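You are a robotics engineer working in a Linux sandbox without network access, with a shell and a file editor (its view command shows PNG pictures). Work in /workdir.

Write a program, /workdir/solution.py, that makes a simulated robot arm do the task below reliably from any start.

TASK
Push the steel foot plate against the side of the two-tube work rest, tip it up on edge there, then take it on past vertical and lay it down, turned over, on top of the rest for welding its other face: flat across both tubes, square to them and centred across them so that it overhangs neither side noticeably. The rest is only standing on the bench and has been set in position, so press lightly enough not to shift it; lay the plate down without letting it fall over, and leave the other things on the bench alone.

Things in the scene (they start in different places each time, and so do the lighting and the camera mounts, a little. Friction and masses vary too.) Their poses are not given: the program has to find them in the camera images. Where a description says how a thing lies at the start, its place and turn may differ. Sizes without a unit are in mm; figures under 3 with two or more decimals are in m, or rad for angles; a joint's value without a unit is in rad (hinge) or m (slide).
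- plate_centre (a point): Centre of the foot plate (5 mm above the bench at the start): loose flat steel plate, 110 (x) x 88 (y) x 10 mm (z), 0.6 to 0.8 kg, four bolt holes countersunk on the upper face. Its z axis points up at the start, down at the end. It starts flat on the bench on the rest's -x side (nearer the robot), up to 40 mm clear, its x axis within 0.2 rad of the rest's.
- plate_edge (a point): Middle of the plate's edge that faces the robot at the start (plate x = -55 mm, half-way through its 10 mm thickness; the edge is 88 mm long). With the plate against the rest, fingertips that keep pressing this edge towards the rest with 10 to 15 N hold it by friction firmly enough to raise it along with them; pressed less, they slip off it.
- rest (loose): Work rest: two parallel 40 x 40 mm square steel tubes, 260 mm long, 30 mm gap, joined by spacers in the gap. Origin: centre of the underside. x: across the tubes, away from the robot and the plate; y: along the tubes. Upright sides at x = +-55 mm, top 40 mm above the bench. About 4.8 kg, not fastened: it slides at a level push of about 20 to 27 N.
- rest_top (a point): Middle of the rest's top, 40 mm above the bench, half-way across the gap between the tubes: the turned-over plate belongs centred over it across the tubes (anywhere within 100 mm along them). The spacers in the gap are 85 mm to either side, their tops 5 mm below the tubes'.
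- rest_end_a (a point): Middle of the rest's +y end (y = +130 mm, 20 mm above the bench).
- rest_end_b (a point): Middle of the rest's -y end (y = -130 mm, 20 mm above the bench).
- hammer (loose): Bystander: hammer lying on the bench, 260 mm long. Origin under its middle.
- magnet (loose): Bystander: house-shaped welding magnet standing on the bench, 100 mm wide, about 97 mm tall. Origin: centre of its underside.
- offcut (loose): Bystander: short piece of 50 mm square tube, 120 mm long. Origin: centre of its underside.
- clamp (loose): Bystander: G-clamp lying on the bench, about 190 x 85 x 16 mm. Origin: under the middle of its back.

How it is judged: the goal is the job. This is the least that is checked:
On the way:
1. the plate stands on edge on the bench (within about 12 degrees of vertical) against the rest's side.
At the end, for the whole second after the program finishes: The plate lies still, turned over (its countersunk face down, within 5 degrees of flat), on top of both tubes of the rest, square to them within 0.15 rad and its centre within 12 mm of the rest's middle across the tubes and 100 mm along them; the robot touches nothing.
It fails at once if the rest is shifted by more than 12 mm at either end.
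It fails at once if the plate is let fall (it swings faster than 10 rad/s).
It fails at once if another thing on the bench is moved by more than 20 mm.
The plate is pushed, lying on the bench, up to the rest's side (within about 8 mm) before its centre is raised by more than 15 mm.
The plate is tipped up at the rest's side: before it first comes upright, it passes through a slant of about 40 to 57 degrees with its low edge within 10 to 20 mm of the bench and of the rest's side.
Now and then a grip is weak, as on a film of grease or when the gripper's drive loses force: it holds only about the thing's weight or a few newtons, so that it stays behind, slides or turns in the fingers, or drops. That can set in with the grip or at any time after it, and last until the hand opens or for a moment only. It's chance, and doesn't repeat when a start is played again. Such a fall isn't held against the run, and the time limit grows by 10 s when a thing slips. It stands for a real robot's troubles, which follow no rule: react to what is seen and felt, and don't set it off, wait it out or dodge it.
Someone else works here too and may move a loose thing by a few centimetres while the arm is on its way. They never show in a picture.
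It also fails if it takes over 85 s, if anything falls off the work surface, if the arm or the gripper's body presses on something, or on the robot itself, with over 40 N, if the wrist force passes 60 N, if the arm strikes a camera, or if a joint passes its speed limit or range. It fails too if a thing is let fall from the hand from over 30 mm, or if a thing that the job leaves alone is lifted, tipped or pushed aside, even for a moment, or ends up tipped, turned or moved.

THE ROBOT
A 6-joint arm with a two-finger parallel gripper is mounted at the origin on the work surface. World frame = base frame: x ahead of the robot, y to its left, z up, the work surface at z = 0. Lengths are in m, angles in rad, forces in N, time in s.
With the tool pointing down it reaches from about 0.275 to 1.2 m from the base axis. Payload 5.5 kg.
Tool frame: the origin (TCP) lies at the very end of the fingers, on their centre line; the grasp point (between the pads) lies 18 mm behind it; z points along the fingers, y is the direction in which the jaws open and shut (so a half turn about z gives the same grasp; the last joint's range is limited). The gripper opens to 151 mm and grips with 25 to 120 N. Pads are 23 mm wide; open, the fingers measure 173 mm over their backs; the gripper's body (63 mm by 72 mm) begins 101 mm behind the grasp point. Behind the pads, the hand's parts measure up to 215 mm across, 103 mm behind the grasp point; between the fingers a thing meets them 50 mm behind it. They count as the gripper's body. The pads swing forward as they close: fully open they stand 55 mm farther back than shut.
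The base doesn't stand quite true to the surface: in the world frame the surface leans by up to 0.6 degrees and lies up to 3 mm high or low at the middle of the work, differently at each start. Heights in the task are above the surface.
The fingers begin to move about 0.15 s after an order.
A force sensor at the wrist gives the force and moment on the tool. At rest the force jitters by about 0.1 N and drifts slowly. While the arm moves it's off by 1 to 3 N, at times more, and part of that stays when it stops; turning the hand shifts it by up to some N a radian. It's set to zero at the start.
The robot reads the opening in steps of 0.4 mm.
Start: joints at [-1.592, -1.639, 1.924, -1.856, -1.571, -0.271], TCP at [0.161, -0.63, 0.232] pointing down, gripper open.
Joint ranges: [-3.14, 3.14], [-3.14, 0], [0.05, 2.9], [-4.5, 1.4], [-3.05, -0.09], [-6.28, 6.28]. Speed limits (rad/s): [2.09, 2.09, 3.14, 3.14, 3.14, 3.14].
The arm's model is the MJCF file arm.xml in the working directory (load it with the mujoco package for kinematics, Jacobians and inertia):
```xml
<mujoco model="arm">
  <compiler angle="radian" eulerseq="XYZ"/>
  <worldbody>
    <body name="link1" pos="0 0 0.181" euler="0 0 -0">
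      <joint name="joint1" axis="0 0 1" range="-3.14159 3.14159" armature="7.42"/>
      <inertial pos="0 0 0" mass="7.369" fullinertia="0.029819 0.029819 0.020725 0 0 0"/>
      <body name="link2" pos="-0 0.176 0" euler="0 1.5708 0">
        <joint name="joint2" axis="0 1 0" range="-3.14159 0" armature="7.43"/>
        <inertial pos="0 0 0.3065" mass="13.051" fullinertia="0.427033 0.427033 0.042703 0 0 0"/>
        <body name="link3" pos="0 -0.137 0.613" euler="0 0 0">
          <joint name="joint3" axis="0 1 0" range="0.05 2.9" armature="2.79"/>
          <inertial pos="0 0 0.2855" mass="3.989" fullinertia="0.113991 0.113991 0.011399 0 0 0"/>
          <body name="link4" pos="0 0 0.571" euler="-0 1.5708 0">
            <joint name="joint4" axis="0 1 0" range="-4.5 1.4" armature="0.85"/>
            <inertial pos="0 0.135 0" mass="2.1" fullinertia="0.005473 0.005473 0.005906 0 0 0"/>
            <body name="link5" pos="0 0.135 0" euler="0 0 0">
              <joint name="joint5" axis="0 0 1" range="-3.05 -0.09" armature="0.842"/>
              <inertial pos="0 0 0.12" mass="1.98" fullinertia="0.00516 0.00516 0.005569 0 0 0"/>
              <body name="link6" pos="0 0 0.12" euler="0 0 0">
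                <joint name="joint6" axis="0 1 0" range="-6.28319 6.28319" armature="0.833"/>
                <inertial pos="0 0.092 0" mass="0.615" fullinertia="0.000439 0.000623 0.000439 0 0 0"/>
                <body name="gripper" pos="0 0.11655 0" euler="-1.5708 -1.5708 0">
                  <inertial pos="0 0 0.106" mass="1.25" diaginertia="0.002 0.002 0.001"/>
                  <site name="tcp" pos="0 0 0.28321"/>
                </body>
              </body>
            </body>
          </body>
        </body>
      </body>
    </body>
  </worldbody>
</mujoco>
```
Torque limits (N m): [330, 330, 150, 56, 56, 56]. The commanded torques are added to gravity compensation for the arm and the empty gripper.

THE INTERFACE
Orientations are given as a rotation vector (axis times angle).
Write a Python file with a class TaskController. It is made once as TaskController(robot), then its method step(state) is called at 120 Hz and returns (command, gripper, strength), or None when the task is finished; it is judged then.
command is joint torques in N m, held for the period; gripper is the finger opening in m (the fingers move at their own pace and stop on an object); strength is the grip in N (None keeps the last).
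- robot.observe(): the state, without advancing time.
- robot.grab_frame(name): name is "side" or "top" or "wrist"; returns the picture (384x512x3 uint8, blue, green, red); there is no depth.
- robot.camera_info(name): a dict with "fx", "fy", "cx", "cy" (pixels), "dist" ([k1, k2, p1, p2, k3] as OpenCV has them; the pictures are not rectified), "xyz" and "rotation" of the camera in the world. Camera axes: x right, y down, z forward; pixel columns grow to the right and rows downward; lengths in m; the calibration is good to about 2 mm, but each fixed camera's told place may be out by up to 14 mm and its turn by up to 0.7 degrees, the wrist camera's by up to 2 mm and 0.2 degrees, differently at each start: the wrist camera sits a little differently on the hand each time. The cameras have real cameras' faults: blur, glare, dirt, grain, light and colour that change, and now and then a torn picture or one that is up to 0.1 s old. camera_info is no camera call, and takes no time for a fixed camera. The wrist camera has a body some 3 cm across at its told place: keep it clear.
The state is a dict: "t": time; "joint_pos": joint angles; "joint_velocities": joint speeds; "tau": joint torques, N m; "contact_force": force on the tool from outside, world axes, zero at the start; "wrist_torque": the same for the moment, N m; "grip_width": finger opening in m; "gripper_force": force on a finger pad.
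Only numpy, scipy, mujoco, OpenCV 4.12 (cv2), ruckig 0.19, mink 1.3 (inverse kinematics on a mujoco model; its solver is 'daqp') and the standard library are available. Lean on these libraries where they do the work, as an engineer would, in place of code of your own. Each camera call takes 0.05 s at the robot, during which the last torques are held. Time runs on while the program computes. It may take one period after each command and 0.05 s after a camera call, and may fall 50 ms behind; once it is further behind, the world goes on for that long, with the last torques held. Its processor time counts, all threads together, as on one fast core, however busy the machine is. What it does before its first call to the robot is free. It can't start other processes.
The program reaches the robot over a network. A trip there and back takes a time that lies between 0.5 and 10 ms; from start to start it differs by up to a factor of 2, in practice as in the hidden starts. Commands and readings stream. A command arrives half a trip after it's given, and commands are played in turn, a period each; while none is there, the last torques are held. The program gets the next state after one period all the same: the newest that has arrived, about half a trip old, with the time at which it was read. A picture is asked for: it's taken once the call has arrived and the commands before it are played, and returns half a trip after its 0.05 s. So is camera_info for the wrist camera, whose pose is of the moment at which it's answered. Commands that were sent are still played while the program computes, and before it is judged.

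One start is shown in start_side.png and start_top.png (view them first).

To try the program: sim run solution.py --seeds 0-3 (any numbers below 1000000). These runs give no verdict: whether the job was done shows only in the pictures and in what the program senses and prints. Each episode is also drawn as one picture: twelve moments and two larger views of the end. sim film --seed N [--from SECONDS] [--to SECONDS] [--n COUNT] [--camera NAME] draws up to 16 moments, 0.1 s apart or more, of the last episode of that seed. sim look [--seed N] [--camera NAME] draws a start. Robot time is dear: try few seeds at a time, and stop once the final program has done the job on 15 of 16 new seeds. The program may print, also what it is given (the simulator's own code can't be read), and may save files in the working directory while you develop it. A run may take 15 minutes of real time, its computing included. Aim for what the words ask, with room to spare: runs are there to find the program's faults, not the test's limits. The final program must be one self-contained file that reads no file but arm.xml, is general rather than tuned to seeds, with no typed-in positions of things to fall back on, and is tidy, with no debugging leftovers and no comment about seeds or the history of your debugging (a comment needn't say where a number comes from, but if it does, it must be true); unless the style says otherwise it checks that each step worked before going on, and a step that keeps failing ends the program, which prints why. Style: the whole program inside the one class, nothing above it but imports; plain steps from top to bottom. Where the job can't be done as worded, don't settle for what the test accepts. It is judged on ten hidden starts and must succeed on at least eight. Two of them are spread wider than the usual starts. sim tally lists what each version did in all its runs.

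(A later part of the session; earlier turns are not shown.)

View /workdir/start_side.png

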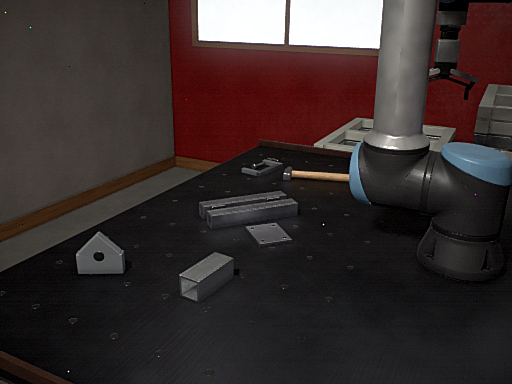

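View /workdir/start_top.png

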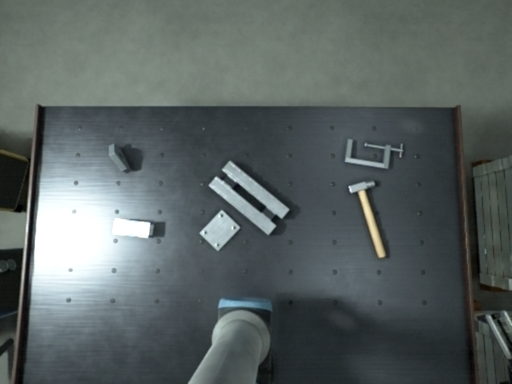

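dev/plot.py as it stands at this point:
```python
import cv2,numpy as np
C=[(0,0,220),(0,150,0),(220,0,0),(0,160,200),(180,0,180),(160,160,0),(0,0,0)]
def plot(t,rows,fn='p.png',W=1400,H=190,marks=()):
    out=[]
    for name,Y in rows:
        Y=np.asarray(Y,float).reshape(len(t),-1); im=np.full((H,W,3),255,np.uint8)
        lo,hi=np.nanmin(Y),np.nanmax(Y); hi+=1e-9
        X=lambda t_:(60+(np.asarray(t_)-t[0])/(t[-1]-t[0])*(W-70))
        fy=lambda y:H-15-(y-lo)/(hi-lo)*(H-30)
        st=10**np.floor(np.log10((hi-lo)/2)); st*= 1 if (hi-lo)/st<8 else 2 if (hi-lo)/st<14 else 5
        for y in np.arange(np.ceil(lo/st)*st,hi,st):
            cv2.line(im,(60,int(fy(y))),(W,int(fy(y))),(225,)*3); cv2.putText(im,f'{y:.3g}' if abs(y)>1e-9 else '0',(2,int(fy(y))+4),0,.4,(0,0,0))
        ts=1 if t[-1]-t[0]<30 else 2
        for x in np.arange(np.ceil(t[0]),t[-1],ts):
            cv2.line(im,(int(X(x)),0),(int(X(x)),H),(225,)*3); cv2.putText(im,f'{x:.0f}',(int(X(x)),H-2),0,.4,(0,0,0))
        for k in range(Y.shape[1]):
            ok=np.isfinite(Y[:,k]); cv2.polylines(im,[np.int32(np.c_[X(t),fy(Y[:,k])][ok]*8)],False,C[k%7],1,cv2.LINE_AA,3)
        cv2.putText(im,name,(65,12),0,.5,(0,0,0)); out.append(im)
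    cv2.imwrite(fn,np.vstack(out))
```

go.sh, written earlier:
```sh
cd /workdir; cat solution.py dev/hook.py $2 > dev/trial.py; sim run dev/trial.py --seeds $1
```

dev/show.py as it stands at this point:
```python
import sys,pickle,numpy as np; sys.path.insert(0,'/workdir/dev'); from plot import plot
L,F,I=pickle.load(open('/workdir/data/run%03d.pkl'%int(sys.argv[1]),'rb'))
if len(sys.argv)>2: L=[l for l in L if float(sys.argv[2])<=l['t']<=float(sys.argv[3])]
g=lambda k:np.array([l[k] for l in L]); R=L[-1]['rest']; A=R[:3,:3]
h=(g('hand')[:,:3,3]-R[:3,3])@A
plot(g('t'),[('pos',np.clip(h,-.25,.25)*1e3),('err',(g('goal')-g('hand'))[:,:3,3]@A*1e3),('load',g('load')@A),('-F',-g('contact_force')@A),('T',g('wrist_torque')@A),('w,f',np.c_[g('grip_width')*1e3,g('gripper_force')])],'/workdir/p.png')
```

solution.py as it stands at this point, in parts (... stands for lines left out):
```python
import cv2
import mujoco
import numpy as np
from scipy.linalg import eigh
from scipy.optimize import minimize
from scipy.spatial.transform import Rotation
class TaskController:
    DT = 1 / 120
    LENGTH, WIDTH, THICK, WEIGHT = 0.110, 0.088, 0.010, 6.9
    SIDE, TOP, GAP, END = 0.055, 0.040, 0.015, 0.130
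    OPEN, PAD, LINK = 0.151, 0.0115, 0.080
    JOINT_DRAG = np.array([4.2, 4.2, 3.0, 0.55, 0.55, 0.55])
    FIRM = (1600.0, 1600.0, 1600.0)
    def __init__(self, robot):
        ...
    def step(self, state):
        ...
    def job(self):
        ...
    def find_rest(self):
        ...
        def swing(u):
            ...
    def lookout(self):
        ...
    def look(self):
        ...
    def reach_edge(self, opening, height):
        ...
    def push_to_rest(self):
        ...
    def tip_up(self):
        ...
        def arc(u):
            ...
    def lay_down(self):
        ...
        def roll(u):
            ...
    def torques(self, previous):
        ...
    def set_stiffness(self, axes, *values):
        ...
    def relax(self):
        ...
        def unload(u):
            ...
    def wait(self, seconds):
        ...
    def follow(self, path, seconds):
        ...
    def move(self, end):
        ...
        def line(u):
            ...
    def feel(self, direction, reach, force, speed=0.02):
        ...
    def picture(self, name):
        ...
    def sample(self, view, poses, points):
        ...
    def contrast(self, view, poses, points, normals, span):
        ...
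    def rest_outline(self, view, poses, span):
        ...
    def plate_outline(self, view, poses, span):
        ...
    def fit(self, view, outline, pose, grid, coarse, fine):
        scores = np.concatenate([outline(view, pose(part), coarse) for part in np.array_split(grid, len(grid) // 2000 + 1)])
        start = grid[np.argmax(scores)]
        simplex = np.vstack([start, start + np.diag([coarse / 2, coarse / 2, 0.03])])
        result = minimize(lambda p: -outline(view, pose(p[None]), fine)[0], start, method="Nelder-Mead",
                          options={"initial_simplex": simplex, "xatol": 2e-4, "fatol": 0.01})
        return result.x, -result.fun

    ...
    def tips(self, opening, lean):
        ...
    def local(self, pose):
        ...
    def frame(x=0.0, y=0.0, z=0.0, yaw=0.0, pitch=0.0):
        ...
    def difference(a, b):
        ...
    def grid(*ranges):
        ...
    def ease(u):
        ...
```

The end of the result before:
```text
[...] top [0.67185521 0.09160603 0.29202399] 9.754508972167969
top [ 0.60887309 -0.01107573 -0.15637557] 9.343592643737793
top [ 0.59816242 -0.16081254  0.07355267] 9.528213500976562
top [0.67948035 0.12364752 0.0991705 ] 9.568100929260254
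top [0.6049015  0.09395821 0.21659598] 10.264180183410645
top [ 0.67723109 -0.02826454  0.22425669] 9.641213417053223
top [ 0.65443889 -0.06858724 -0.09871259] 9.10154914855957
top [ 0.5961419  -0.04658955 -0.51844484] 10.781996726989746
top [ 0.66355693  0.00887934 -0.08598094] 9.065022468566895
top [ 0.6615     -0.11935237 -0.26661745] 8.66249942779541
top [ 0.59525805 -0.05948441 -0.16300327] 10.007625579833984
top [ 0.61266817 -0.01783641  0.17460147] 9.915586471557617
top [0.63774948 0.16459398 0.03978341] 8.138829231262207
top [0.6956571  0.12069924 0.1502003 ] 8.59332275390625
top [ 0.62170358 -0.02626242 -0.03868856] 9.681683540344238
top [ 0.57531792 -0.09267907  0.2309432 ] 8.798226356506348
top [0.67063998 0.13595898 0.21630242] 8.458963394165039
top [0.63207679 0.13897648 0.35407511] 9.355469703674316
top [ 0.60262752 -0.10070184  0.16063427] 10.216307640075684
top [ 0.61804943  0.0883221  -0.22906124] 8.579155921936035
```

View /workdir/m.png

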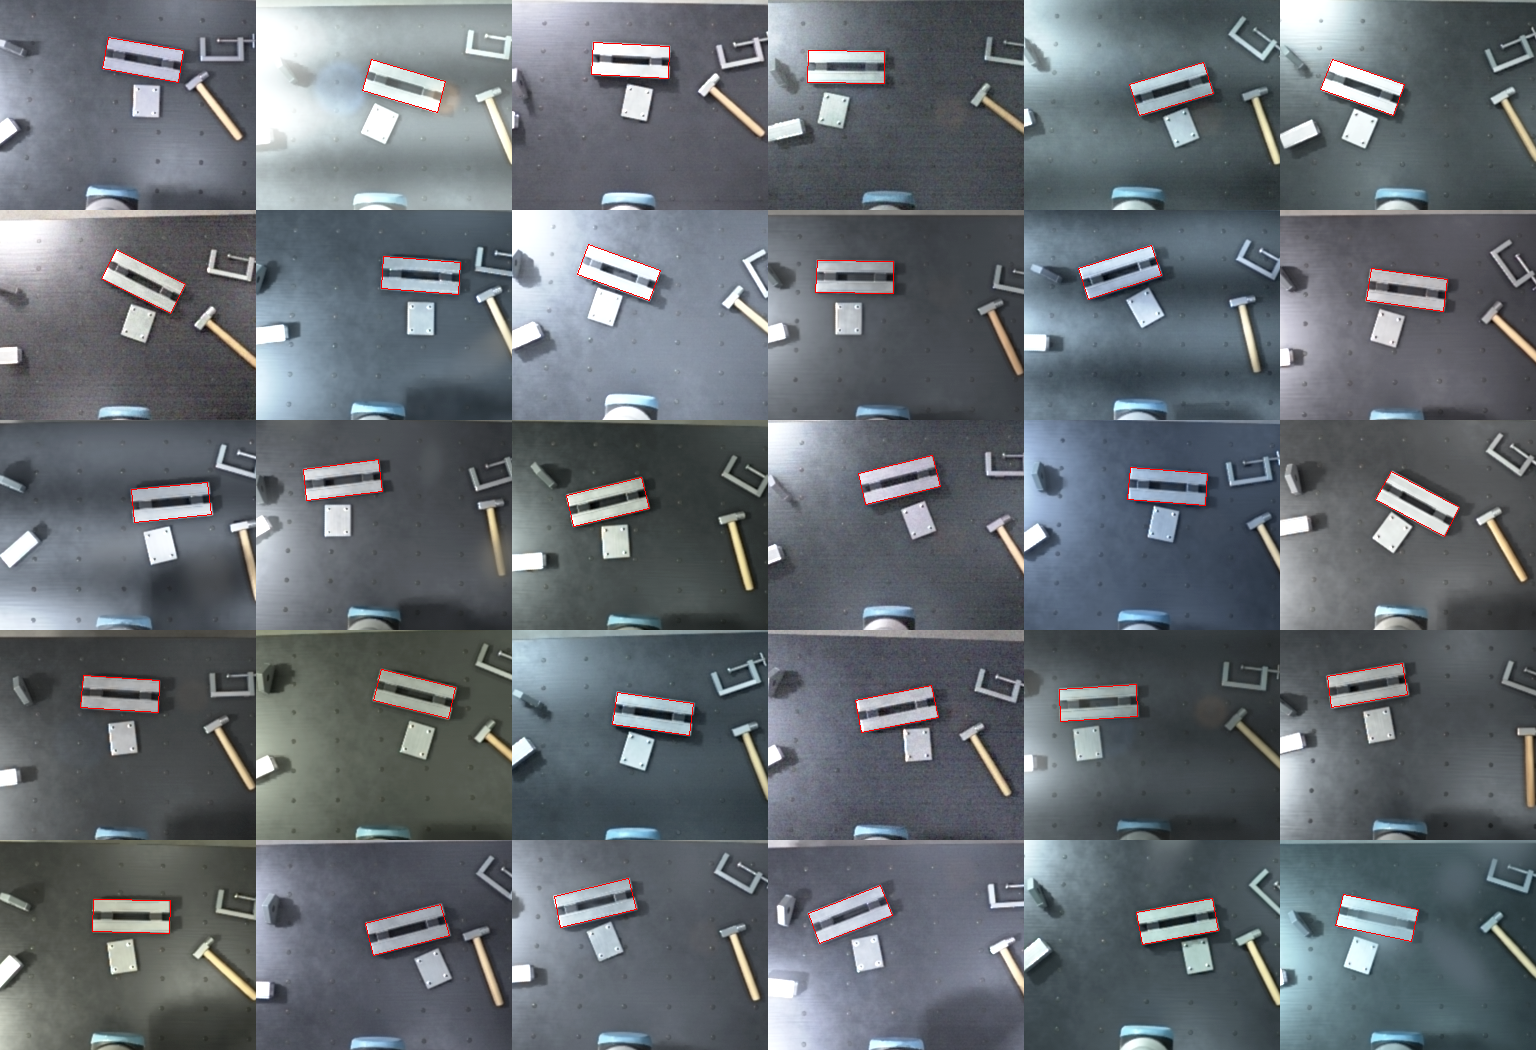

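```bash
cd /workdir; cat > dev/calib.py <<'E'
    def job(self):
        yield from self.find_rest()
        self.rest=np.eye(4)
        for op,lean in [(0,0),(0,-5),(0,-12),(0,-25),(0,5),(0,25),(0,45),(0,60),(.088,57),(.088,30),(.088,0),(.06,0),(.112,0)]:
            self.opening=op; a=np.radians(lean)
            T=self.tips(op,a); lift=self.PAD*abs(np.sin(a))
            yield from self.move(self.frame(.56,-.17,.03+lift)@T)
            yield from self.wait(.3)
            yield from self.move(self.frame(.56,-.17,.005+lift)@T)
            yield from self.wait(.2)
            ok=yield from self.feel(np.array([0,0,-1.]),.016,3.5,.008)
            yield from self.wait(.3)
            print(op,lean,ok,round(((self.hand@np.linalg.inv(T))[2,3]-lift)*1e3,2),self.state['grip_width'],self.load)
            yield from self.move(self.frame(z=.025)@self.goal)
E
bash dev/go.sh 1 dev/calib.py
```

```text
seed 1: ran (50.86 s, 0.4 s of it while the program computed)
  peaks (forces smoothed over 0.04 s; joint_speed as a share of its limit): {'wrist_N': 11.15, 'joint_speed': 0.69}
  printed:
    /workdir/data/run001.pkl
    top [ 0.6244  0.0875 -0.098 ] 9.412511825561523
    0 0 True 0.06 0.0 [ 0.0912  0.021  -0.1056]
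    0 -5 True 0.05 0.0 [ 0.3174 -0.1557 -0.2347]
    0 -12 True 0.13 0.0 [ 0.5448 -0.2412 -0.5841]
    0 -25 True 0.09 0.0 [ 1.3313 -0.4752 -2.0906]
    0 5 True -0.2 0.0 [ 0.1319  0.0785 -0.3559]
    0 25 True -0.15 0.0 [-0.0761 -0.2786 -1.5998]
    0 45 True -0.24 0.0 [-0.1796  0.0186 -2.2485]
    0 60 True -0.18 0.0 [-0.1098 -0.0134 -2.4546]
    0.088 57 True -0.4 0.08804000000000001 [-0.0538 -0.0925 -2.3098]
    0.088 30 True -0.45 0.08804000000000001 [-0.0752 -0.2815 -1.5359]
    0.088 0 True -0.2 0.08804000000000001 [ 0.1587 -0.0522  0.0007]
    0.06 0 True -0.12 0.059995 [ 0.1774 -0.1392 -0.0023]
    0.112 0 True -0.36 0.11182500000000001 [ 0.2546 -0.2397 -0.0889]
seed 1 drawn, picture: /workdir/pics/film_3_1.png
1 run
```

```bash
cd /workdir; cp solution.py dev/v1.py; cat > solution.py <<'E'
from collections import Counter, deque

import cv2
import mujoco
import numpy as np
from scipy.linalg import eigh
from scipy.optimize import minimize
from scipy.spatial.transform import Rotation


class TaskController:
    """Turns the foot plate over onto the work rest.

    The fingertips push the plate against the rest and tip it up on edge. The hand then
    takes it by its side faces, rolls it over the rest's top edge and lays it down.
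    The arm runs under Cartesian impedance control, so every contact is springy.

    Poses are 4x4 matrices in metres. self.rest is in the world; self.plate is relative
    to the rest, with its z axis out of whichever face is uppermost or towards the robot.
    """

    DT = 1 / 120
    TRIES = 4

    # Plate: size, middling weight, bolt holes' offsets from the centre.
    LENGTH, WIDTH, THICK, WEIGHT = 0.110, 0.088, 0.010, 6.9
    HOLE = (0.040, 0.029)
    # Rest: half width, height, half gap, half length.
    SIDE, TOP, GAP, END = 0.055, 0.040, 0.015, 0.130
    # Hand: widest opening, opening astride the plate, half pad width, radius of the pads' swing.
    OPEN, ASTRIDE, PAD, SWING = 0.151, 0.112, 0.0115, 0.080
    # Arm: viscous joint friction, usual stiffness in N/m, turning stiffness in N m/rad.
    DRAG = np.array([4.2, 4.2, 3.0, 0.55, 0.55, 0.55])
    FIRM, TURNING = 1500.0, (160.0, 160.0, 100.0)

    def __init__(self, robot):
        cv2.setNumThreads(1)
        self.model = mujoco.MjModel.from_xml_path("arm.xml")
        self.model.opt.gravity[:] = 0
        self.data = mujoco.MjData(self.model)
        self.robot = robot

        self.trail = deque(maxlen=5)      # the latest goals for the hand
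        self.stiffness = self.FIRM * np.eye(3)
        self.press = np.zeros(3)          # force asked of the hand on top of the spring's
        self.load = np.zeros(3)           # force that the hand exerts
        self.speed_error = np.zeros(6)
        self.coasting = False
        self.opening, self.strength = self.OPEN, 40.0

        self.rest = self.plate = self.place = None
        self.rest_felt = self.pushed = self.turned = False
        self.script = self.job()

    def step(self, state):
        self.state = state
        self.data.qpos[:] = state["joint_pos"]
        self.data.qvel[:] = state["joint_velocities"]
        mujoco.mj_forward(self.model, self.data)
        self.hand = np.eye(4)
        self.hand[:3, :3] = self.data.site_xmat[0].reshape(3, 3)
        self.hand[:3, 3] = self.data.site_xpos[0]
        if not self.trail:
            self.restart_from(self.hand)
        try:
            next(self.script)
        except StopIteration:
            return None
        except RuntimeError as reason:
            print(f"Stopped: {reason}.")
            return None
        self.trail.append(self.goal)
        return self.torques(), self.opening, self.strength

    # ------------------------------------------------------------------ the job

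    def job(self):
        """Each step is followed by a look, which decides whether to go on or to repeat it."""
        yield from self.find_rest()
        yield from self.look()
        tries = Counter()
        while not self.is_laid():
            if self.turned:
                action = self.lay_down
            elif self.pushed and self.is_against_rest():
                action = self.tip_up
            else:
                action = self.push_to_rest
            tries[action] += 1
            if tries[action] > self.TRIES:
                raise RuntimeError(f"{action.__name__} did not work in {self.TRIES} tries")
            trouble = yield from action()
            if trouble:
                print(f"{self.state['t']:.1f} s, {action.__name__}: {trouble}.")
            yield from self.look(aslant=self.place == "leaning")
        print(f"Done: the plate lies {1000 * self.plate[0, 3]:+.1f} mm from the rest's middle, "
              f"{self.plate[1, 0]:+.3f} rad from square.")

    def is_against_rest(self):
        gap = -self.SIDE - self.LENGTH / 2 - self.plate[0, 3]
        return gap < 0.007 and abs(self.plate[1, 0]) < 0.07

    def is_laid(self):
        x, y = np.abs(self.plate[:2, 3])
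        return self.place == "on rest" and x < 0.005 and y < 0.08 and abs(self.plate[1, 0]) < 0.06

    def find_rest(self):
        """Find the rest roughly in the top picture, and swing the arm round to it."""
        for _ in range(self.TRIES):
            view = yield from self.picture("top")
            self.rest, score = self.fit(view, self.rest_score, self.lying(np.eye(4), self.TOP),
                                        [(0.3, 0.9, 0.008), (-0.4, 0.4, 0.008), (-1.4, 1.4, 0.08)], 0.008)
            if score > 4:
                break
        else:
            raise RuntimeError("the rest is not to be seen in the top picture")
        self.rest[2, 3] = 0

        def polar(pose):
            heading = np.arctan2(pose[1, 0], pose[0, 0]) % (2 * np.pi)
            return np.array([np.hypot(*pose[:2, 3]), np.arctan2(pose[1, 3], pose[0, 3]), pose[2, 3], heading])

        def swing(u):
            radius, bearing, height, heading = start + u * (end - start)
            return self.frame(radius * np.cos(bearing), radius * np.sin(bearing), height, heading + np.pi, np.pi)

        start, end = polar(self.goal), polar(self.lookout(False))
        yield from self.follow(swing, max(2.0, 0.85 * (abs(end[3] - start[3]) + abs(end[1] - start[1]))))

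    def look(self, aslant=False):
        """Find the rest and the plate with the wrist camera; a plate on edge shows best from aslant."""
        self.opening = self.OPEN
        for _ in range(self.TRIES + 1):
            yield from self.travel(self.lookout(aslant))
            view = yield from self.picture("wrist")
            seen, score = self.fit(view, self.rest_score, self.lying(self.rest, self.TOP),
                                   [(-0.08, 0.08, 0.005), (-0.08, 0.08, 0.005), (-0.36, 0.36, 0.04)], 0.005)
            if score < 2.5:
                aslant = False
                continue
            seen = seen @ self.frame(z=-self.TOP)
            shift = np.linalg.norm(self.difference(seen, self.rest) * [1, 1, 0, 0, 0, self.END])
            if shift > 0.007 or not self.rest_felt:
                self.rest = seen
            if shift > 0.04:
                continue
            place, face, score = self.see_plate(view, seen)
            if score > 2 and aslant == (place == "leaning"):
                self.place = place
                self.plate = np.linalg.solve(seen, face) @ self.frame(z=-self.THICK / 2)
                self.turned = place != "on bench" or (self.turned and self.shows_plain_holes(view, face))
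                return
            aslant = not aslant
        raise RuntimeError("the rest and the plate are not to be seen in the wrist picture")

    def push_to_rest(self):
        """Slide the plate up to the rest with parted fingertips, which also square it."""
        opening = 0.04
        x, y, _ = (self.plate @ self.frame(-self.LENGTH / 2))[:3, 3]
        x -= self.PAD + 0.008 + 0.04 * abs(self.plate[1, 0])
        if not (yield from self.reach_behind_edge(x, y, opening)):
            return "something is under the fingertips"
        touched = yield from self.feel(-self.rest[:3, 2], 0.016, 3.5, 0.010)
        if not touched:
            return "the bench was not felt"
        self.rest[2, 3] = (self.hand @ np.linalg.inv(self.tips(opening)))[2, 3]
        yield from self.move(self.rest @ self.frame(x, y, 0.004) @ self.tips(opening))

        self.set_stiffness(self.rest, self.FIRM, 400, self.FIRM)
        way = -self.SIDE - self.LENGTH - self.PAD - x
        touched = yield from self.feel(self.rest[:3, 0], way + 0.015, 10.0, 0.02)
        yield from self.wait(0.15)
        yield from self.relax()
        yield from self.move(self.shifted(self.goal, -0.005 * self.rest[:3, 0]))
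        self.pushed = True
        return None if touched else "the rest was not felt"

    def tip_up(self):
        """Press the plate's near edge towards the rest and raise it along an arc until it stands."""
        force, y = 13.0, self.plate[1, 3]
        x_flush = -self.SIDE - self.LENGTH - self.PAD
        if not (yield from self.reach_behind_edge(x_flush - 0.012, y, 0.0)):
            return "something is under the fingertips"
        touched = yield from self.feel(self.rest[:3, 0], 0.026, 9.0, 0.012)
        yield from self.wait(0.15)
        error = self.on_rest(self.hand)[0] - x_flush
        if not touched or abs(error) > 0.008:
            yield from self.relax()
            return "the plate's edge is not where it was seen"
        self.rest, self.rest_felt = self.rest @ self.frame(error), True

        def far_edge(tilt):
            return self.frame(-self.SIDE - self.THICK * np.sin(tilt), y, 0, 0, tilt)

        def arc(u):
            tilt = u * np.pi / 2
            plate = self.rest @ far_edge(tilt)
            self.set_stiffness(plate, 300, 1200, self.FIRM)
            self.press = plate[:3, :3] @ [force, 0, 0.55 * self.WEIGHT * np.cos(tilt) * min(1, 200 * u)]
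            contact = (far_edge(tilt) @ self.frame(-self.LENGTH, 0, self.THICK / 2))[:3, 3]
            return self.rest @ self.frame(*contact) @ self.frame(-self.PAD) @ self.tips(0)

        def slipped(_):
            return np.linalg.norm(self.hand[:3, 3] - self.goal[:3, 3]) > 0.012

        self.restart_from(arc(0))
        yield from self.wait(0.2)
        raised = yield from self.follow(arc, 4.5, slipped)
        if raised < 1:
            self.press = np.zeros(3)
            yield from self.relax()
            return "the fingertips slipped off the edge"
        yield from self.feel(self.rest[:3, 0], 0.002, 2.0, 0.006)
        yield from self.relax()
        yield from self.move(self.shifted(self.goal, [0, 0, 0.015]))
        self.place = "leaning"
        return None

    def lay_down(self):
        """Take the plate by its side faces, from wherever it has come to rest, and lay it on the rest."""
        slope = np.arctan2(self.plate[2, 0], self.plate[2, 2])
        hold = self.grip_on_plate(slope)
        grasp = self.rest @ self.plate @ hold
        self.opening = self.ASTRIDE
        if not (yield from self.travel(grasp)):
            return "the hand met something on its way to the plate"
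        if not (yield from self.grip()):
            yield from self.let_go()
            return "the fingers missed the plate"

        way = self.way_onto_rest(slope)
        path = lambda u: self.rest @ way(u) @ hold
        yield from self.ramp_press([0, 0, self.WEIGHT], 0.25)
        yield from self.move(path(0))
        yield from self.wait(0.3)
        weight = self.load[2]
        if weight < 5.0 or not self.is_holding():
            yield from self.set_down(grasp)
            return "the plate stayed behind"
        self.press = np.array([0, 0, weight])

        def strays(limit):
            return not self.is_holding() or np.linalg.norm(self.load - self.press) > limit

        def is_steep(u):
            return slope * (1 - u) > np.radians(62)

        done = yield from self.follow(path, 2.0 + slope, lambda u: strays(3.0 if is_steep(u) else 12.0))
        if not self.is_holding():
            yield from self.let_go()
            return "the plate dropped from the fingers"
        if done < 1:
            yield from self.follow(lambda u: path(done * (1 - u)), 1.0 + 2 * done)
            yield from self.set_down(grasp)
            return "the plate slid in the fingers and was taken back"
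        self.place = "on rest"
        yield from self.set_down(self.goal)
        return None

    # ------------------------------------------------------- parts of the steps

    def lookout(self, aslant):
        if aslant:
            return self.rest @ self.frame(-self.SIDE, self.plate[1, 3], 0.12) @ self.tips(0, -self.back_lean())
        return self.rest @ self.frame(-0.075, 0, 0.22) @ self.tips(0)

    def back_lean(self):
        """How far the hand may lean towards the robot at the rest's side without folding the elbow shut."""
        wrist = (self.rest @ self.frame(-0.27))[:2, 3]
        return np.radians(np.interp(np.linalg.norm(wrist), [0.24, 0.34], [24, 33]))

    def reach_behind_edge(self, x, y, opening):
        """Bring the fingertips down to half the plate's thickness; False if they land on something."""
        self.opening = opening
        yield from self.travel(self.rest @ self.frame(x, y, 0.017) @ self.tips(opening))
        yield from self.wait(0.1)
        blocked = yield from self.feel(-self.rest[:3, 2], 0.017 - self.THICK / 2, 3.5, 0.014)
        return not blocked

    def grip_on_plate(self, slope):
        """The hand's pose on the plate, with the pads over its centre of mass.

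        The hand leans back as far as it can, so that it need not lean too far forward at the end.
        On an upright plate the fingertips reach past the far face, and end up in the rest's gap.
        """
        angle = max(0.0, slope - self.back_lean())
        past_face = 0.004 if slope > np.radians(78) else -0.0015
        corner = self.PAD * np.sin(angle)
        return self.frame(-corner, 0, corner - self.THICK / 2 - past_face) @ self.tips(self.WIDTH, angle)

    def way_onto_rest(self, slope):
        """The plate's path from just above where it is to just above the rest's middle."""
        height = self.THICK / 2 + 0.003
        x, y, _ = self.plate[:3, 3]
        if self.place != "leaning":
            yaw = np.arcsin(self.plate[1, 0])
            return lambda u: self.frame(x * (1 - u), y * (1 - u), self.TOP + height, yaw * (1 - u))

        def roll(u):
            below_edge = (self.TOP / np.sin(slope) - 0.004) * (1 - self.ease(min(1, u / 0.8)))
            edge = self.frame(-self.SIDE, y * (1 - u), self.TOP, 0, -slope * (1 - u))
            return edge @ self.frame(self.LENGTH / 2 - below_edge, 0, height)

        return roll

    def grip(self):
        """Close slowly, since the pads swing forward as they do, then tighten."""
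        self.set_stiffness(self.rest, 1200, 400, 1200)
        self.strength = 25.0
        yield from self.ramp_opening(self.WIDTH - 0.012, 0.8)
        self.strength = 80.0
        yield from self.wait(0.35)
        self.restart_from(self.hand)
        self.set_stiffness(self.rest, 1200, 1200, 1200)
        return self.is_holding()

    def is_holding(self):
        return abs(self.state["grip_width"] - self.WIDTH) < 0.007

    def set_down(self, pose):
        """Lower the plate until it is borne, ease the grip so that it settles, and let go."""
        if self.is_holding():
            yield from self.move(self.shifted(pose, [0, 0, max(0, self.goal[2, 3] - pose[2, 3]) * 0.1]))
            yield from self.feel(-self.rest[:3, 2], 0.02, 2.0, 0.012)
            self.strength = 25.0
            yield from self.wait(0.3)
        yield from self.let_go()

    def let_go(self):
        yield from self.relax()
        yield from self.ramp_opening(self.ASTRIDE, 0.3)
        yield from self.wait(0.25)

    # ------------------------------------------------------------------- motion

    def wait(self, seconds):
        for _ in range(round(seconds / self.DT)):
            yield

    def ramp_opening(self, opening, seconds):
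        for self.opening in np.linspace(self.opening, opening, round(seconds / self.DT)):
            yield

    def ramp_press(self, force, seconds):
        for self.press in np.linspace(self.press, force, round(seconds / self.DT)):
            yield

    def relax(self):
        """Stay where the hand is and let its force fade."""
        self.press = self.press + self.stiffness @ (self.goal - self.hand)[:3, 3]
        self.restart_from(self.shifted(self.goal, (self.hand - self.goal)[:3, 3]))
        self.stiffness = self.FIRM * np.eye(3)
        yield from self.ramp_press(np.zeros(3), 0.2)

    def follow(self, path, seconds, stop=lambda u: False):
        """Run along path(u) from u = 0 to 1, braking early if stop(u); returns the u reached."""
        clock, rate, u = 0.0, 1.0, 0.0
        while clock < seconds and rate > 0:
            if rate < 1 or stop(u):
                rate -= self.DT / 0.2
            clock += max(rate, 0) * self.DT
            u = self.ease(min(1.0, clock / seconds))
            self.goal = path(u)
            yield
        return u

    def move(self, end, via=None):
        """Go to a pose, straight or in a curve drawn towards via; False if something is in the way."""
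        start = self.goal
        change = self.difference(end, start)
        bend = np.zeros(3) if via is None else 2 * (via - start[:3, 3]) - change[:3]

        def path(u):
            pose = self.shifted(start, u * change[:3] + u * (1 - u) * bend)
            pose[:3, :3] = Rotation.from_rotvec(u * change[3:]).as_matrix() @ start[:3, :3]
            return pose

        way = np.linalg.norm(change[:3]) + 0.25 * np.linalg.norm(change[3:])
        done = yield from self.follow(path, 0.2 + 2.3 * np.sqrt(way),
                                      lambda _: np.linalg.norm(self.load - self.press) > 15)
        return done == 1

    def travel(self, end):
        """Go to a pose, leaving or reaching the lower end of the way vertically."""
        low, high = sorted([self.goal[:3, 3], end[:3, 3]], key=lambda point: point[2])
        return (yield from self.move(end, np.r_[low[:2], high[2]]))

    def feel(self, direction, reach, force, speed):
        """Creep along direction until the hand presses with force; False if it gets reach far first."""
        now = gone = 0.0
        while gone < reach:
            now = min(speed, now + 0.15 * self.DT)
            gone += now * self.DT
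            self.goal = self.shifted(self.goal, direction * now * self.DT)
            yield
            if self.load @ direction > force:
                return True
        return False

    def restart_from(self, pose):
        self.goal = pose
        self.trail.extend([pose] * self.trail.maxlen)

    def set_stiffness(self, axes, *values):
        self.stiffness = axes[:3, :3] @ np.diag(values) @ axes[:3, :3].T

    def torques(self):
        """Spring and damper to the goal; the acceleration is fed forward early, for the network's delay."""
        if self.coasting:
            return np.zeros(6)
        jac, jac_rate, mobility = np.zeros((3, 6, 6))
        gripper = self.model.body("gripper").id
        mujoco.mj_jacSite(self.model, self.data, jac[:3], jac[3:], 0)
        mujoco.mj_jacDot(self.model, self.data, jac_rate[:3], jac_rate[3:], self.data.site_xpos[0], gripper)
        mujoco.mj_solveM(self.model, self.data, mobility, jac)
        inertia = np.linalg.inv(jac @ mobility.T)

        spring = np.diag([0, 0, 0, *self.TURNING])
        spring[:3, :3] = self.stiffness
        squares, modes = eigh(spring, inertia)
        damper = inertia @ modes @ np.diag(np.minimum(1.7 * np.sqrt(squares), 23)) @ modes.T @ inertia

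        goals, speeds = self.trail, self.data.qvel
        twist = self.difference(goals[2], goals[0]) / (2 * self.DT)
        accel = (self.difference(goals[4], goals[3]) - self.difference(goals[3], goals[2])) / self.DT ** 2
        self.speed_error += 0.6 * (twist - jac @ speeds - self.speed_error)
        wrench = spring @ self.difference(goals[1], self.hand) + damper @ self.speed_error
        wrench[:3] += self.press
        self.load += 0.2 * (wrench[:3] - self.load)
        wrench += inertia @ (np.clip(accel, -5, 5) - jac_rate @ speeds)
        return jac.T @ wrench + self.data.qfrc_bias + self.DRAG * speeds

    # ------------------------------------------------------------------- vision

    def picture(self, name):
        """The median of three grey frames, undistorted, and the camera's projection matrix."""
        yield from self.wait(0.2)
        self.coasting = True
        yield
        info = self.robot.camera_info(name)
        frames = [cv2.cvtColor(self.robot.grab_frame(name), cv2.COLOR_BGR2GRAY) for _ in range(3)]
        self.coasting = False
        lens = np.array([[info["fx"], 0, info["cx"]], [0, info["fy"], info["cy"]], [0, 0, 1]])
        grey = cv2.undistort(np.median(frames, axis=0).astype(np.float32), lens, np.asarray(info["dist"]))
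        axes = Rotation.from_rotvec(info["rotation"]).as_matrix()
        return cv2.GaussianBlur(grey, (0, 0), 0.8), lens @ np.c_[axes.T, -axes.T @ info["xyz"]]

    def see_plate(self, view, rest):
        """Try each way in which the plate can lie; returns the best one, its upper face's pose and the score."""
        def leaning(p):
            slope = np.clip(p[:, 0], np.radians(21), np.pi / 2)
            edge = rest @ self.frame(-self.SIDE, p[:, 1], self.TOP, 0, -slope)
            return edge @ self.frame(self.LENGTH / 2 - self.TOP / np.sin(slope), 0, self.THICK)

        along, turn = (-0.13, 0.13, 0.004), (-0.6, 0.6, 0.06)
        ways = {"on bench": (self.lying(rest, self.THICK), [(-0.21, -0.106, 0.004), along, turn]),
                "on rest": (self.lying(rest, self.TOP + self.THICK), [(-0.054, 0.054, 0.004), along, turn]),
                "leaning": (leaning, [(0.38, 1.58, 0.02), along])}
        fits = [(place, *self.fit(view, self.plate_score, *way, 0.004)) for place, way in ways.items()]
        return max(fits, key=lambda fit: fit[2])

    def lying(self, base, height):
        return lambda p: base @ self.frame(p[:, 0], p[:, 1], height, p[:, 2])

    def fit(self, view, score, poses, ranges, span):
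        """Search a grid of parameters for the best-scoring pose, then refine it."""
        axes = [np.arange(low, high + step / 2, step) for low, high, step in ranges]
        grid = np.stack(np.meshgrid(*axes), axis=-1).reshape(-1, len(axes))
        parts = np.array_split(grid, len(grid) // 2000 + 1)
        start = grid[np.argmax(np.concatenate([score(view, poses(part), span) for part in parts]))]
        simplex = np.vstack([start, start + np.diag([step / 2 for _, _, step in ranges])])
        best = minimize(lambda p: -score(view, poses(p[None]), span / 2)[0], start, method="Nelder-Mead",
                        options={"initial_simplex": simplex, "xatol": 2e-4, "fatol": 0.01})
        return poses(best.x[None])[0], -best.fun

    def rest_score(self, view, poses, span):
        """How much brighter the tubes' tops are than what lies just outside them."""
        sides = [(x, y, out, 0) for x, out in [(-self.SIDE, -1), (-self.GAP, 1), (self.GAP, -1), (self.SIDE, 1)]
                 for y in np.linspace(-0.12, 0.12, 9)]
        ends = [(x, out * self.END, 0, out) for out in (-1, 1) for x in (-0.045, -0.035, -0.025, 0.025, 0.035, 0.045)]
        return self.contrast(view, poses, sides + ends, span).mean(axis=1)

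    def plate_score(self, view, poses, span):
        """How clearly the outline stands out, brighter or darker, and how dark the holes are."""
        steps = np.linspace(-0.43, 0.43, 8)
        ends = [(out * self.LENGTH / 2, t * self.WIDTH, out, 0) for out in (-1, 1) for t in steps]
        sides = [(t * self.LENGTH, out * self.WIDTH / 2, 0, out) for out in (-1, 1) for t in steps]
        edges = np.abs(self.contrast(view, poses, ends + sides, span).reshape(-1, 2, 8, 2).mean(axis=3))
        holes = [(a * self.HOLE[0], b * self.HOLE[1]) for a in (-1, 1) for b in (-1, 1)]
        rings = np.array(holes)[:, None] + 0.0105 * np.array([(1, 0), (-1, 0), (0, 1), (0, -1)])
        around = self.sample(view, poses, rings.reshape(-1, 2)).reshape(-1, 4, 4).min(axis=2)
        darkness = np.maximum(self.compress(around - self.sample(view, poses, holes)), 0)
        return np.sqrt(edges.mean(axis=2).prod(axis=1)) + 0.5 * darkness.mean(axis=1)

    def shows_plain_holes(self, view, face):
        return True

    def contrast(self, view, poses, outline, span):
        """Brightness inside less brightness outside, at points (x, y, outward x, outward y) of an outline."""
        points, outward = np.hsplit(np.array(outline), 2)
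        inside, outside = (self.sample(view, poses, points + sign * span * outward) for sign in (-1, 1))
        return self.compress(inside - outside)

    @staticmethod
    def compress(change):
        """About the signed square root, so that one glaring edge cannot outvote the others."""
        return change / np.sqrt(np.sqrt(change * change + 36))

    @staticmethod
    def sample(view, poses, points):
        """Brightness at points of each pose's xy plane."""
        grey, projection = view
        maps = (projection @ poses)[:, :, [0, 1, 3]].astype(np.float32)
        points = np.c_[points, np.ones(len(points))].T.astype(np.float32)
        u, v, w = (maps[:, row] @ points for row in range(3))
        return cv2.remap(grey, u / w, v / w, cv2.INTER_LINEAR, borderMode=cv2.BORDER_REPLICATE)

    # ----------------------------------------------------------------- geometry

    def tips(self, opening, lean=0.0):
        """The tool's pose that puts the fingertips at the origin, camera on the -x side, leaning towards +x."""
        setback = self.SWING - np.sqrt(self.SWING ** 2 - (opening / 2) ** 2)
        return self.frame(pitch=np.pi + lean) @ self.frame(z=setback)

    def on_rest(self, pose):
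        return np.linalg.solve(self.rest, pose[:, 3])[:3]

    @staticmethod
    def frame(x=0.0, y=0.0, z=0.0, yaw=0.0, pitch=0.0):
        """A pose, or a stack of poses if given arrays."""
        cy, sy, cp, sp = np.cos(yaw), np.sin(yaw), np.cos(pitch), np.sin(pitch)
        entries = np.broadcast_arrays(cy * cp, -sy, cy * sp, x, sy * cp, cy, sy * sp, y, -sp, 0, cp, z, 0, 0, 0, 1)
        return np.stack(entries, axis=-1).reshape(entries[0].shape + (4, 4))

    @staticmethod
    def shifted(pose, shift):
        pose = pose.copy()
        pose[:3, 3] += shift
        return pose

    @staticmethod
    def difference(a, b):
        return np.r_[a[:3, 3] - b[:3, 3], Rotation.from_matrix(a[:3, :3] @ b[:3, :3].T).as_rotvec()]

    @staticmethod
    def ease(u):
        return u ** 3 * (10 - 15 * u + 6 * u * u)
E
cat > dev/local.py <<'E'
# My own rough physics model of the task (no cameras: fits are answered from the model's state plus noise).
import sys,numpy as np,mujoco,io,contextlib,importlib
sys.path.insert(0,'/workdir'); sys.path.insert(0,'/workdir/dev'); import solution
from scipy.spatial.transform import Rotation as Rot
F=solution.TaskController.frame
def build(r,wide):
    x=open('/workdir/arm.xml').read()
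    fing=''
    for s,n in ((1,'a'),(-1,'b')):
        fing+=f'''<body pos="0 0 0.15" gravcomp="1"><joint name="{n}1" axis="{-s} 0 0" armature="0.004" damping="0.3"/><inertial pos="0 0 .04" mass=".02" diaginertia="1e-5 1e-5 1e-5"/>
        <body name="f{n}" pos="0 0 .08" gravcomp="1"><joint name="{n}2" axis="{s} 0 0" armature="0.004"/><geom name="p{n}" type="box" size=".0115 .0055 .02" pos="0 {s*.0056} .03321" mass=".02" priority="1" friction=".8 .005 .0001" condim="3" contype="2" conaffinity="1"/></body></body>'''
    x=x.replace('<site name="tcp" pos="0 0 0.28321"/>','<site name="tcp" pos="0 0 0.28321"/>'+fing)
    for i in ['link%d'%k for k in range(1,7)]+['gripper']: x=x.replace(f'name="{i}"',f'name="{i}" gravcomp="1"')
    rx,ry,yaw=(r.uniform(.52,.72),r.uniform(-.2,.2),r.uniform(-.8,.8)) if wide else (r.uniform(.57,.69),r.uniform(-.15,.15),r.uniform(-.5,.4))
    mu=r.uniform(.43,.57); mus=r.uniform(.25,.55); h=r.uniform(-.003,.003); py=r.uniform(-.2,.2)
    P=F(rx,ry,h,yaw)@F(-.11-r.uniform(0,.04)-abs(py)*.044,r.uniform(-.06,.06),.005,py); mass=r.uniform(.6,.8)
    x=x.replace('</worldbody>',f'''<geom type="plane" size="2 2 1" pos="0 0 {h}" friction="{mu}"/>
    <body name="rest" pos="{rx} {ry} {h}" euler="0 0 {yaw}"><freejoint/>'''+''.join(f'<geom type="box" size=".02 .13 .02" pos="{s*.035} 0 .02" mass="2.2" friction="{mus}"/><geom type="box" size=".015 .02 .015" pos="0 {s*.085} .02" mass=".2" friction="{mus}"/>' for s in(1,-1))+f'''</body>
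    <body name="plate" pos="{P[0,3]} {P[1,3]} {P[2,3]}" euler="0 0 {yaw+py}"><freejoint/><geom type="box" size=".055 .044 .005" mass="{mass}" friction="{mus}"/></body></worldbody>
    <option timestep="{1/1200}" cone="elliptic" impratio="10" integrator="implicitfast" noslip_iterations="2"/>
    <equality><joint joint1="a1" joint2="a2" solref=".002 1" solimp=".99 .999 .001"/><joint joint1="b1" joint2="b2" solref=".002 1" solimp=".99 .999 .001"/><joint joint1="a1" joint2="b1" solref=".002 1" solimp=".99 .999 .001"/></equality>''')
    x=x.replace('<worldbody>','<default><geom solref=".004 1" solimp=".95 .99 .001"/></default><worldbody>')
    return mujoco.MjModel.from_xml_string(x),mass
def pose(d,n):
    T=np.eye(4); T[:3,:3]=d.body(n).xmat.reshape(3,3); T[:3,3]=d.body(n).xpos; return T
def run(seed,weak=None,wide=False,log=None,mover=False):
    r=np.random.default_rng(seed); m,mass=build(r,wide); d=mujoco.MjData(m); m.dof_damping[:6]=solution.TaskController.DRAG
    d.qpos[:6]=[-1.592,-1.639,1.924,-1.856,-1.571,-.271]; d.qpos[6:10]=np.arcsin(.151/.16); mujoco.mj_forward(m,d)
    bias=F(*r.normal(0,.0015,2),0,r.normal(0,.004)); seen=[]
    def truth():
        P=np.linalg.solve(pose(d,'rest'),pose(d,'plate')); over=P[2,2]-P[0,2]<0
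        if over: P=P@F(pitch=np.pi)
        slope=np.arctan2(P[2,0],P[2,2])
        place='on rest' if abs(slope)<.1 and P[2,3]>.04 else 'on bench' if abs(slope)<.1 else 'leaning' if .3<slope<1.62 and P[0,3]<-.04 else 'odd'
        return place,P,slope,over
    class C(solution.TaskController):
        def picture(s,n):
            yield from s.wait(.75); return None
        def fit(s,*a):
            T=pose(d,'rest')@bias; T[:3,:3]=F(yaw=np.arctan2(T[1,0],T[0,0]))[:3,:3]; T[2,3]=.04+(0 if s.rest is None else s.rest[2,3]); return T,9
        def see_plate(s,v,rest):
            place,P,slope,over=truth(); tag=f'{place}({P[0,3]*1e3:.0f},{np.degrees(slope):.0f}{"" if over else ",up"})'
            if not seen or seen[-1]!=tag: seen.append(tag)
            if place=='odd': return 'on bench',np.eye(4),0
            if place=='leaning':
                b=min(np.pi/2,slope+r.normal(0,.02)); Q=F(-.055,P[1,3]+r.normal(0,.001),.04,0,-b)@F(.055-.04/np.sin(b),0,.005)
            else: Q=F(*(P[:2,3]+r.normal(0,.001,2)),.045 if place=='on rest' else .005,np.arctan2(P[1,0],P[0,0])+r.normal(0,.01))
            return place,rest@Q@F(z=.005),9
        def shows_plain_holes(s,*a): return truth()[3]
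    c=C(None); buf=[np.zeros(6)]*int(r.integers(1,3)); gb=[.151]*18; w=.151; R0=pose(d,'rest'); ends=np.array([[0,.13,0,1],[0,-.13,0,1]]).T
    tg=None; used=False; on=False; wmax=[0,0]; shift=0; qm=0; vm=0; fmax=0; fs=0; out=io.StringIO(); pads=[m.geom('pa').id,m.geom('pb').id]; tend=-9; moved=not mover; tm=r.uniform(3,6); rp=m.body('plate').jntadr[0]; va=m.jnt_dofadr[rp]
    with contextlib.redirect_stdout(out):
      while d.time<95:
        gw=.16*np.sin(d.qpos[6]); Fc=np.zeros(3); N=0
        for i in range(d.ncon):
            k=d.contact[i]
            if (k.geom1 in pads)!=(k.geom2 in pads):
                f=np.zeros(6); mujoco.mj_contactForce(m,d,i,f); Fc+=k.frame.reshape(3,3).T@f[:3]*(1 if k.geom2 in pads else -1); N+=f[0]
        fs+=.2*(np.linalg.norm(Fc)-fs); fmax=max(fmax,fs)
        o=c.step(dict(t=d.time,joint_pos=d.qpos[:6].copy(),joint_velocities=d.qvel[:6]+r.normal(0,.0015,6),grip_width=gw,gripper_force=N/2,contact_force=Fc))
        if o is None: break
        buf.append(o[0]); d.qfrc_applied[:6]=buf.pop(0); gb.append(o[1]); w+=np.clip(gb.pop(0)-w,-.0013,.0013)
        if not moved and d.time>tm:
            moved=True; a=m.jnt_qposadr[rp]; an=r.uniform(np.pi/2,1.5*np.pi); d.qpos[a:a+3]+=R0[:3,:3]@[np.cos(an),np.sin(an),0]*r.uniform(.02,.04)
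        gripped=N>30 and .08<gw<.095
        if gripped and tg is None: tg=d.time
        if weak and tg is not None and not used and d.time>=tg+weak[0]:
            used=True; on=gripped; t_on=d.time
        if on and (d.time>t_on+weak[1] or gw>.095): on=False; tend=d.time
        m.geom_friction[pads,0]=min(.8,weak[2]*mass*9.81/max(N,10)) if on else .8
        for _ in range(10):
            lim=o[2]*2*.08*np.cos(d.qpos[6])+ (.3*4*0); d.qfrc_applied[6]=np.clip(600*(np.arcsin(w/.16)-d.qpos[6]),-lim,lim); mujoco.mj_step(m,d)
        ex=int(on or d.time<tend+.15); wmax[ex]=max(wmax[ex],np.linalg.norm(d.qvel[va+3:va+6]))
        shift=max(shift,np.linalg.norm((pose(d,'rest')-R0)@ends,axis=0).max()); qm=max(qm,d.qpos[2]); vm=max(vm,(abs(d.qvel[:6])/[2.09,2.09,3.14,3.14,3.14,3.14]).max())
        if log is not None:
            pl,P,sl,ov=truth(); A=R0[:3,:3]; log.append((d.time,(c.goal-c.hand)[:3,3]@A*1e3,c.load@A,-Fc@A,[P[0,3]*1e3,P[2,3]*1e3,np.degrees(sl)],gw*1e3))
    place,P,slope,over=truth(); ok=place=='on rest' and over and abs(P[0,3])<.012 and wmax[0]<10 and shift<.012 and d.time<(95 if used else 85) and qm<2.9 and fmax<60
    msg=' | '.join(l.split(': ')[-1] for l in out.getvalue().splitlines() if not l.startswith('Done'))
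    return ok,f"{seed} {'ok ' if ok else 'BAD'} weak={None if weak is None else np.round(weak,2)} t={d.time:.0f} x={P[0,3]*1e3:.1f} w={wmax[0]:.1f}/{wmax[1]:.1f} shift={shift*1e3:.1f} F={fmax:.0f} q3={qm:.2f} v={vm:.2f} {' '.join(seen[0 if mover else 3:])} {msg}"
def weak_for(s):
    r=np.random.default_rng(s+999); return (r.choice([0,1,1,1])*r.uniform(0,6),r.choice([99,r.uniform(.1,.6)]),r.uniform(.3,1.3))
def job(a):
    s,mode=a; return run(s,weak_for(s) if 'k' in mode else None,wide='w' in mode,mover='m' in mode)
if __name__=='__main__':
    mode=sys.argv[1]
    if 'p' in mode:
        from plot import plot
        s=int(sys.argv[2]); L=[]; print(run(s,weak_for(s) if 'k' in mode else None,'w' in mode,L,'m' in mode)[1])
        if len(sys.argv)>3: L=[l for l in L if float(sys.argv[3])<l[0]<float(sys.argv[4])]
        plot(np.array([l[0] for l in L]),[(n,[l[i+1] for l in L]) for i,n in enumerate(['err','load','F','plate x z slope','w'])],'/workdir/p.png')
    else:
        import multiprocessing as mp
        res=mp.Pool(4).map(job,[(s,mode) for s in range(int(sys.argv[2]),int(sys.argv[3]))])
        for ok,t in res: print(t)
        print(sum(o for o,_ in res),'/',len(res))
E
export OMP_NUM_THREADS=1 OPENBLAS_NUM_THREADS=1; time python dev/local.py p 0
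```

View /workdir/p.png

```text
0 ok  weak=None t=36 x=-0.3 w=1.2/0.0 shift=0.1 F=18 q3=2.64 v=0.70 on rest(-0,0) 

real	0m4.107s
user	0m3.927s
sys	0m0.076s
```

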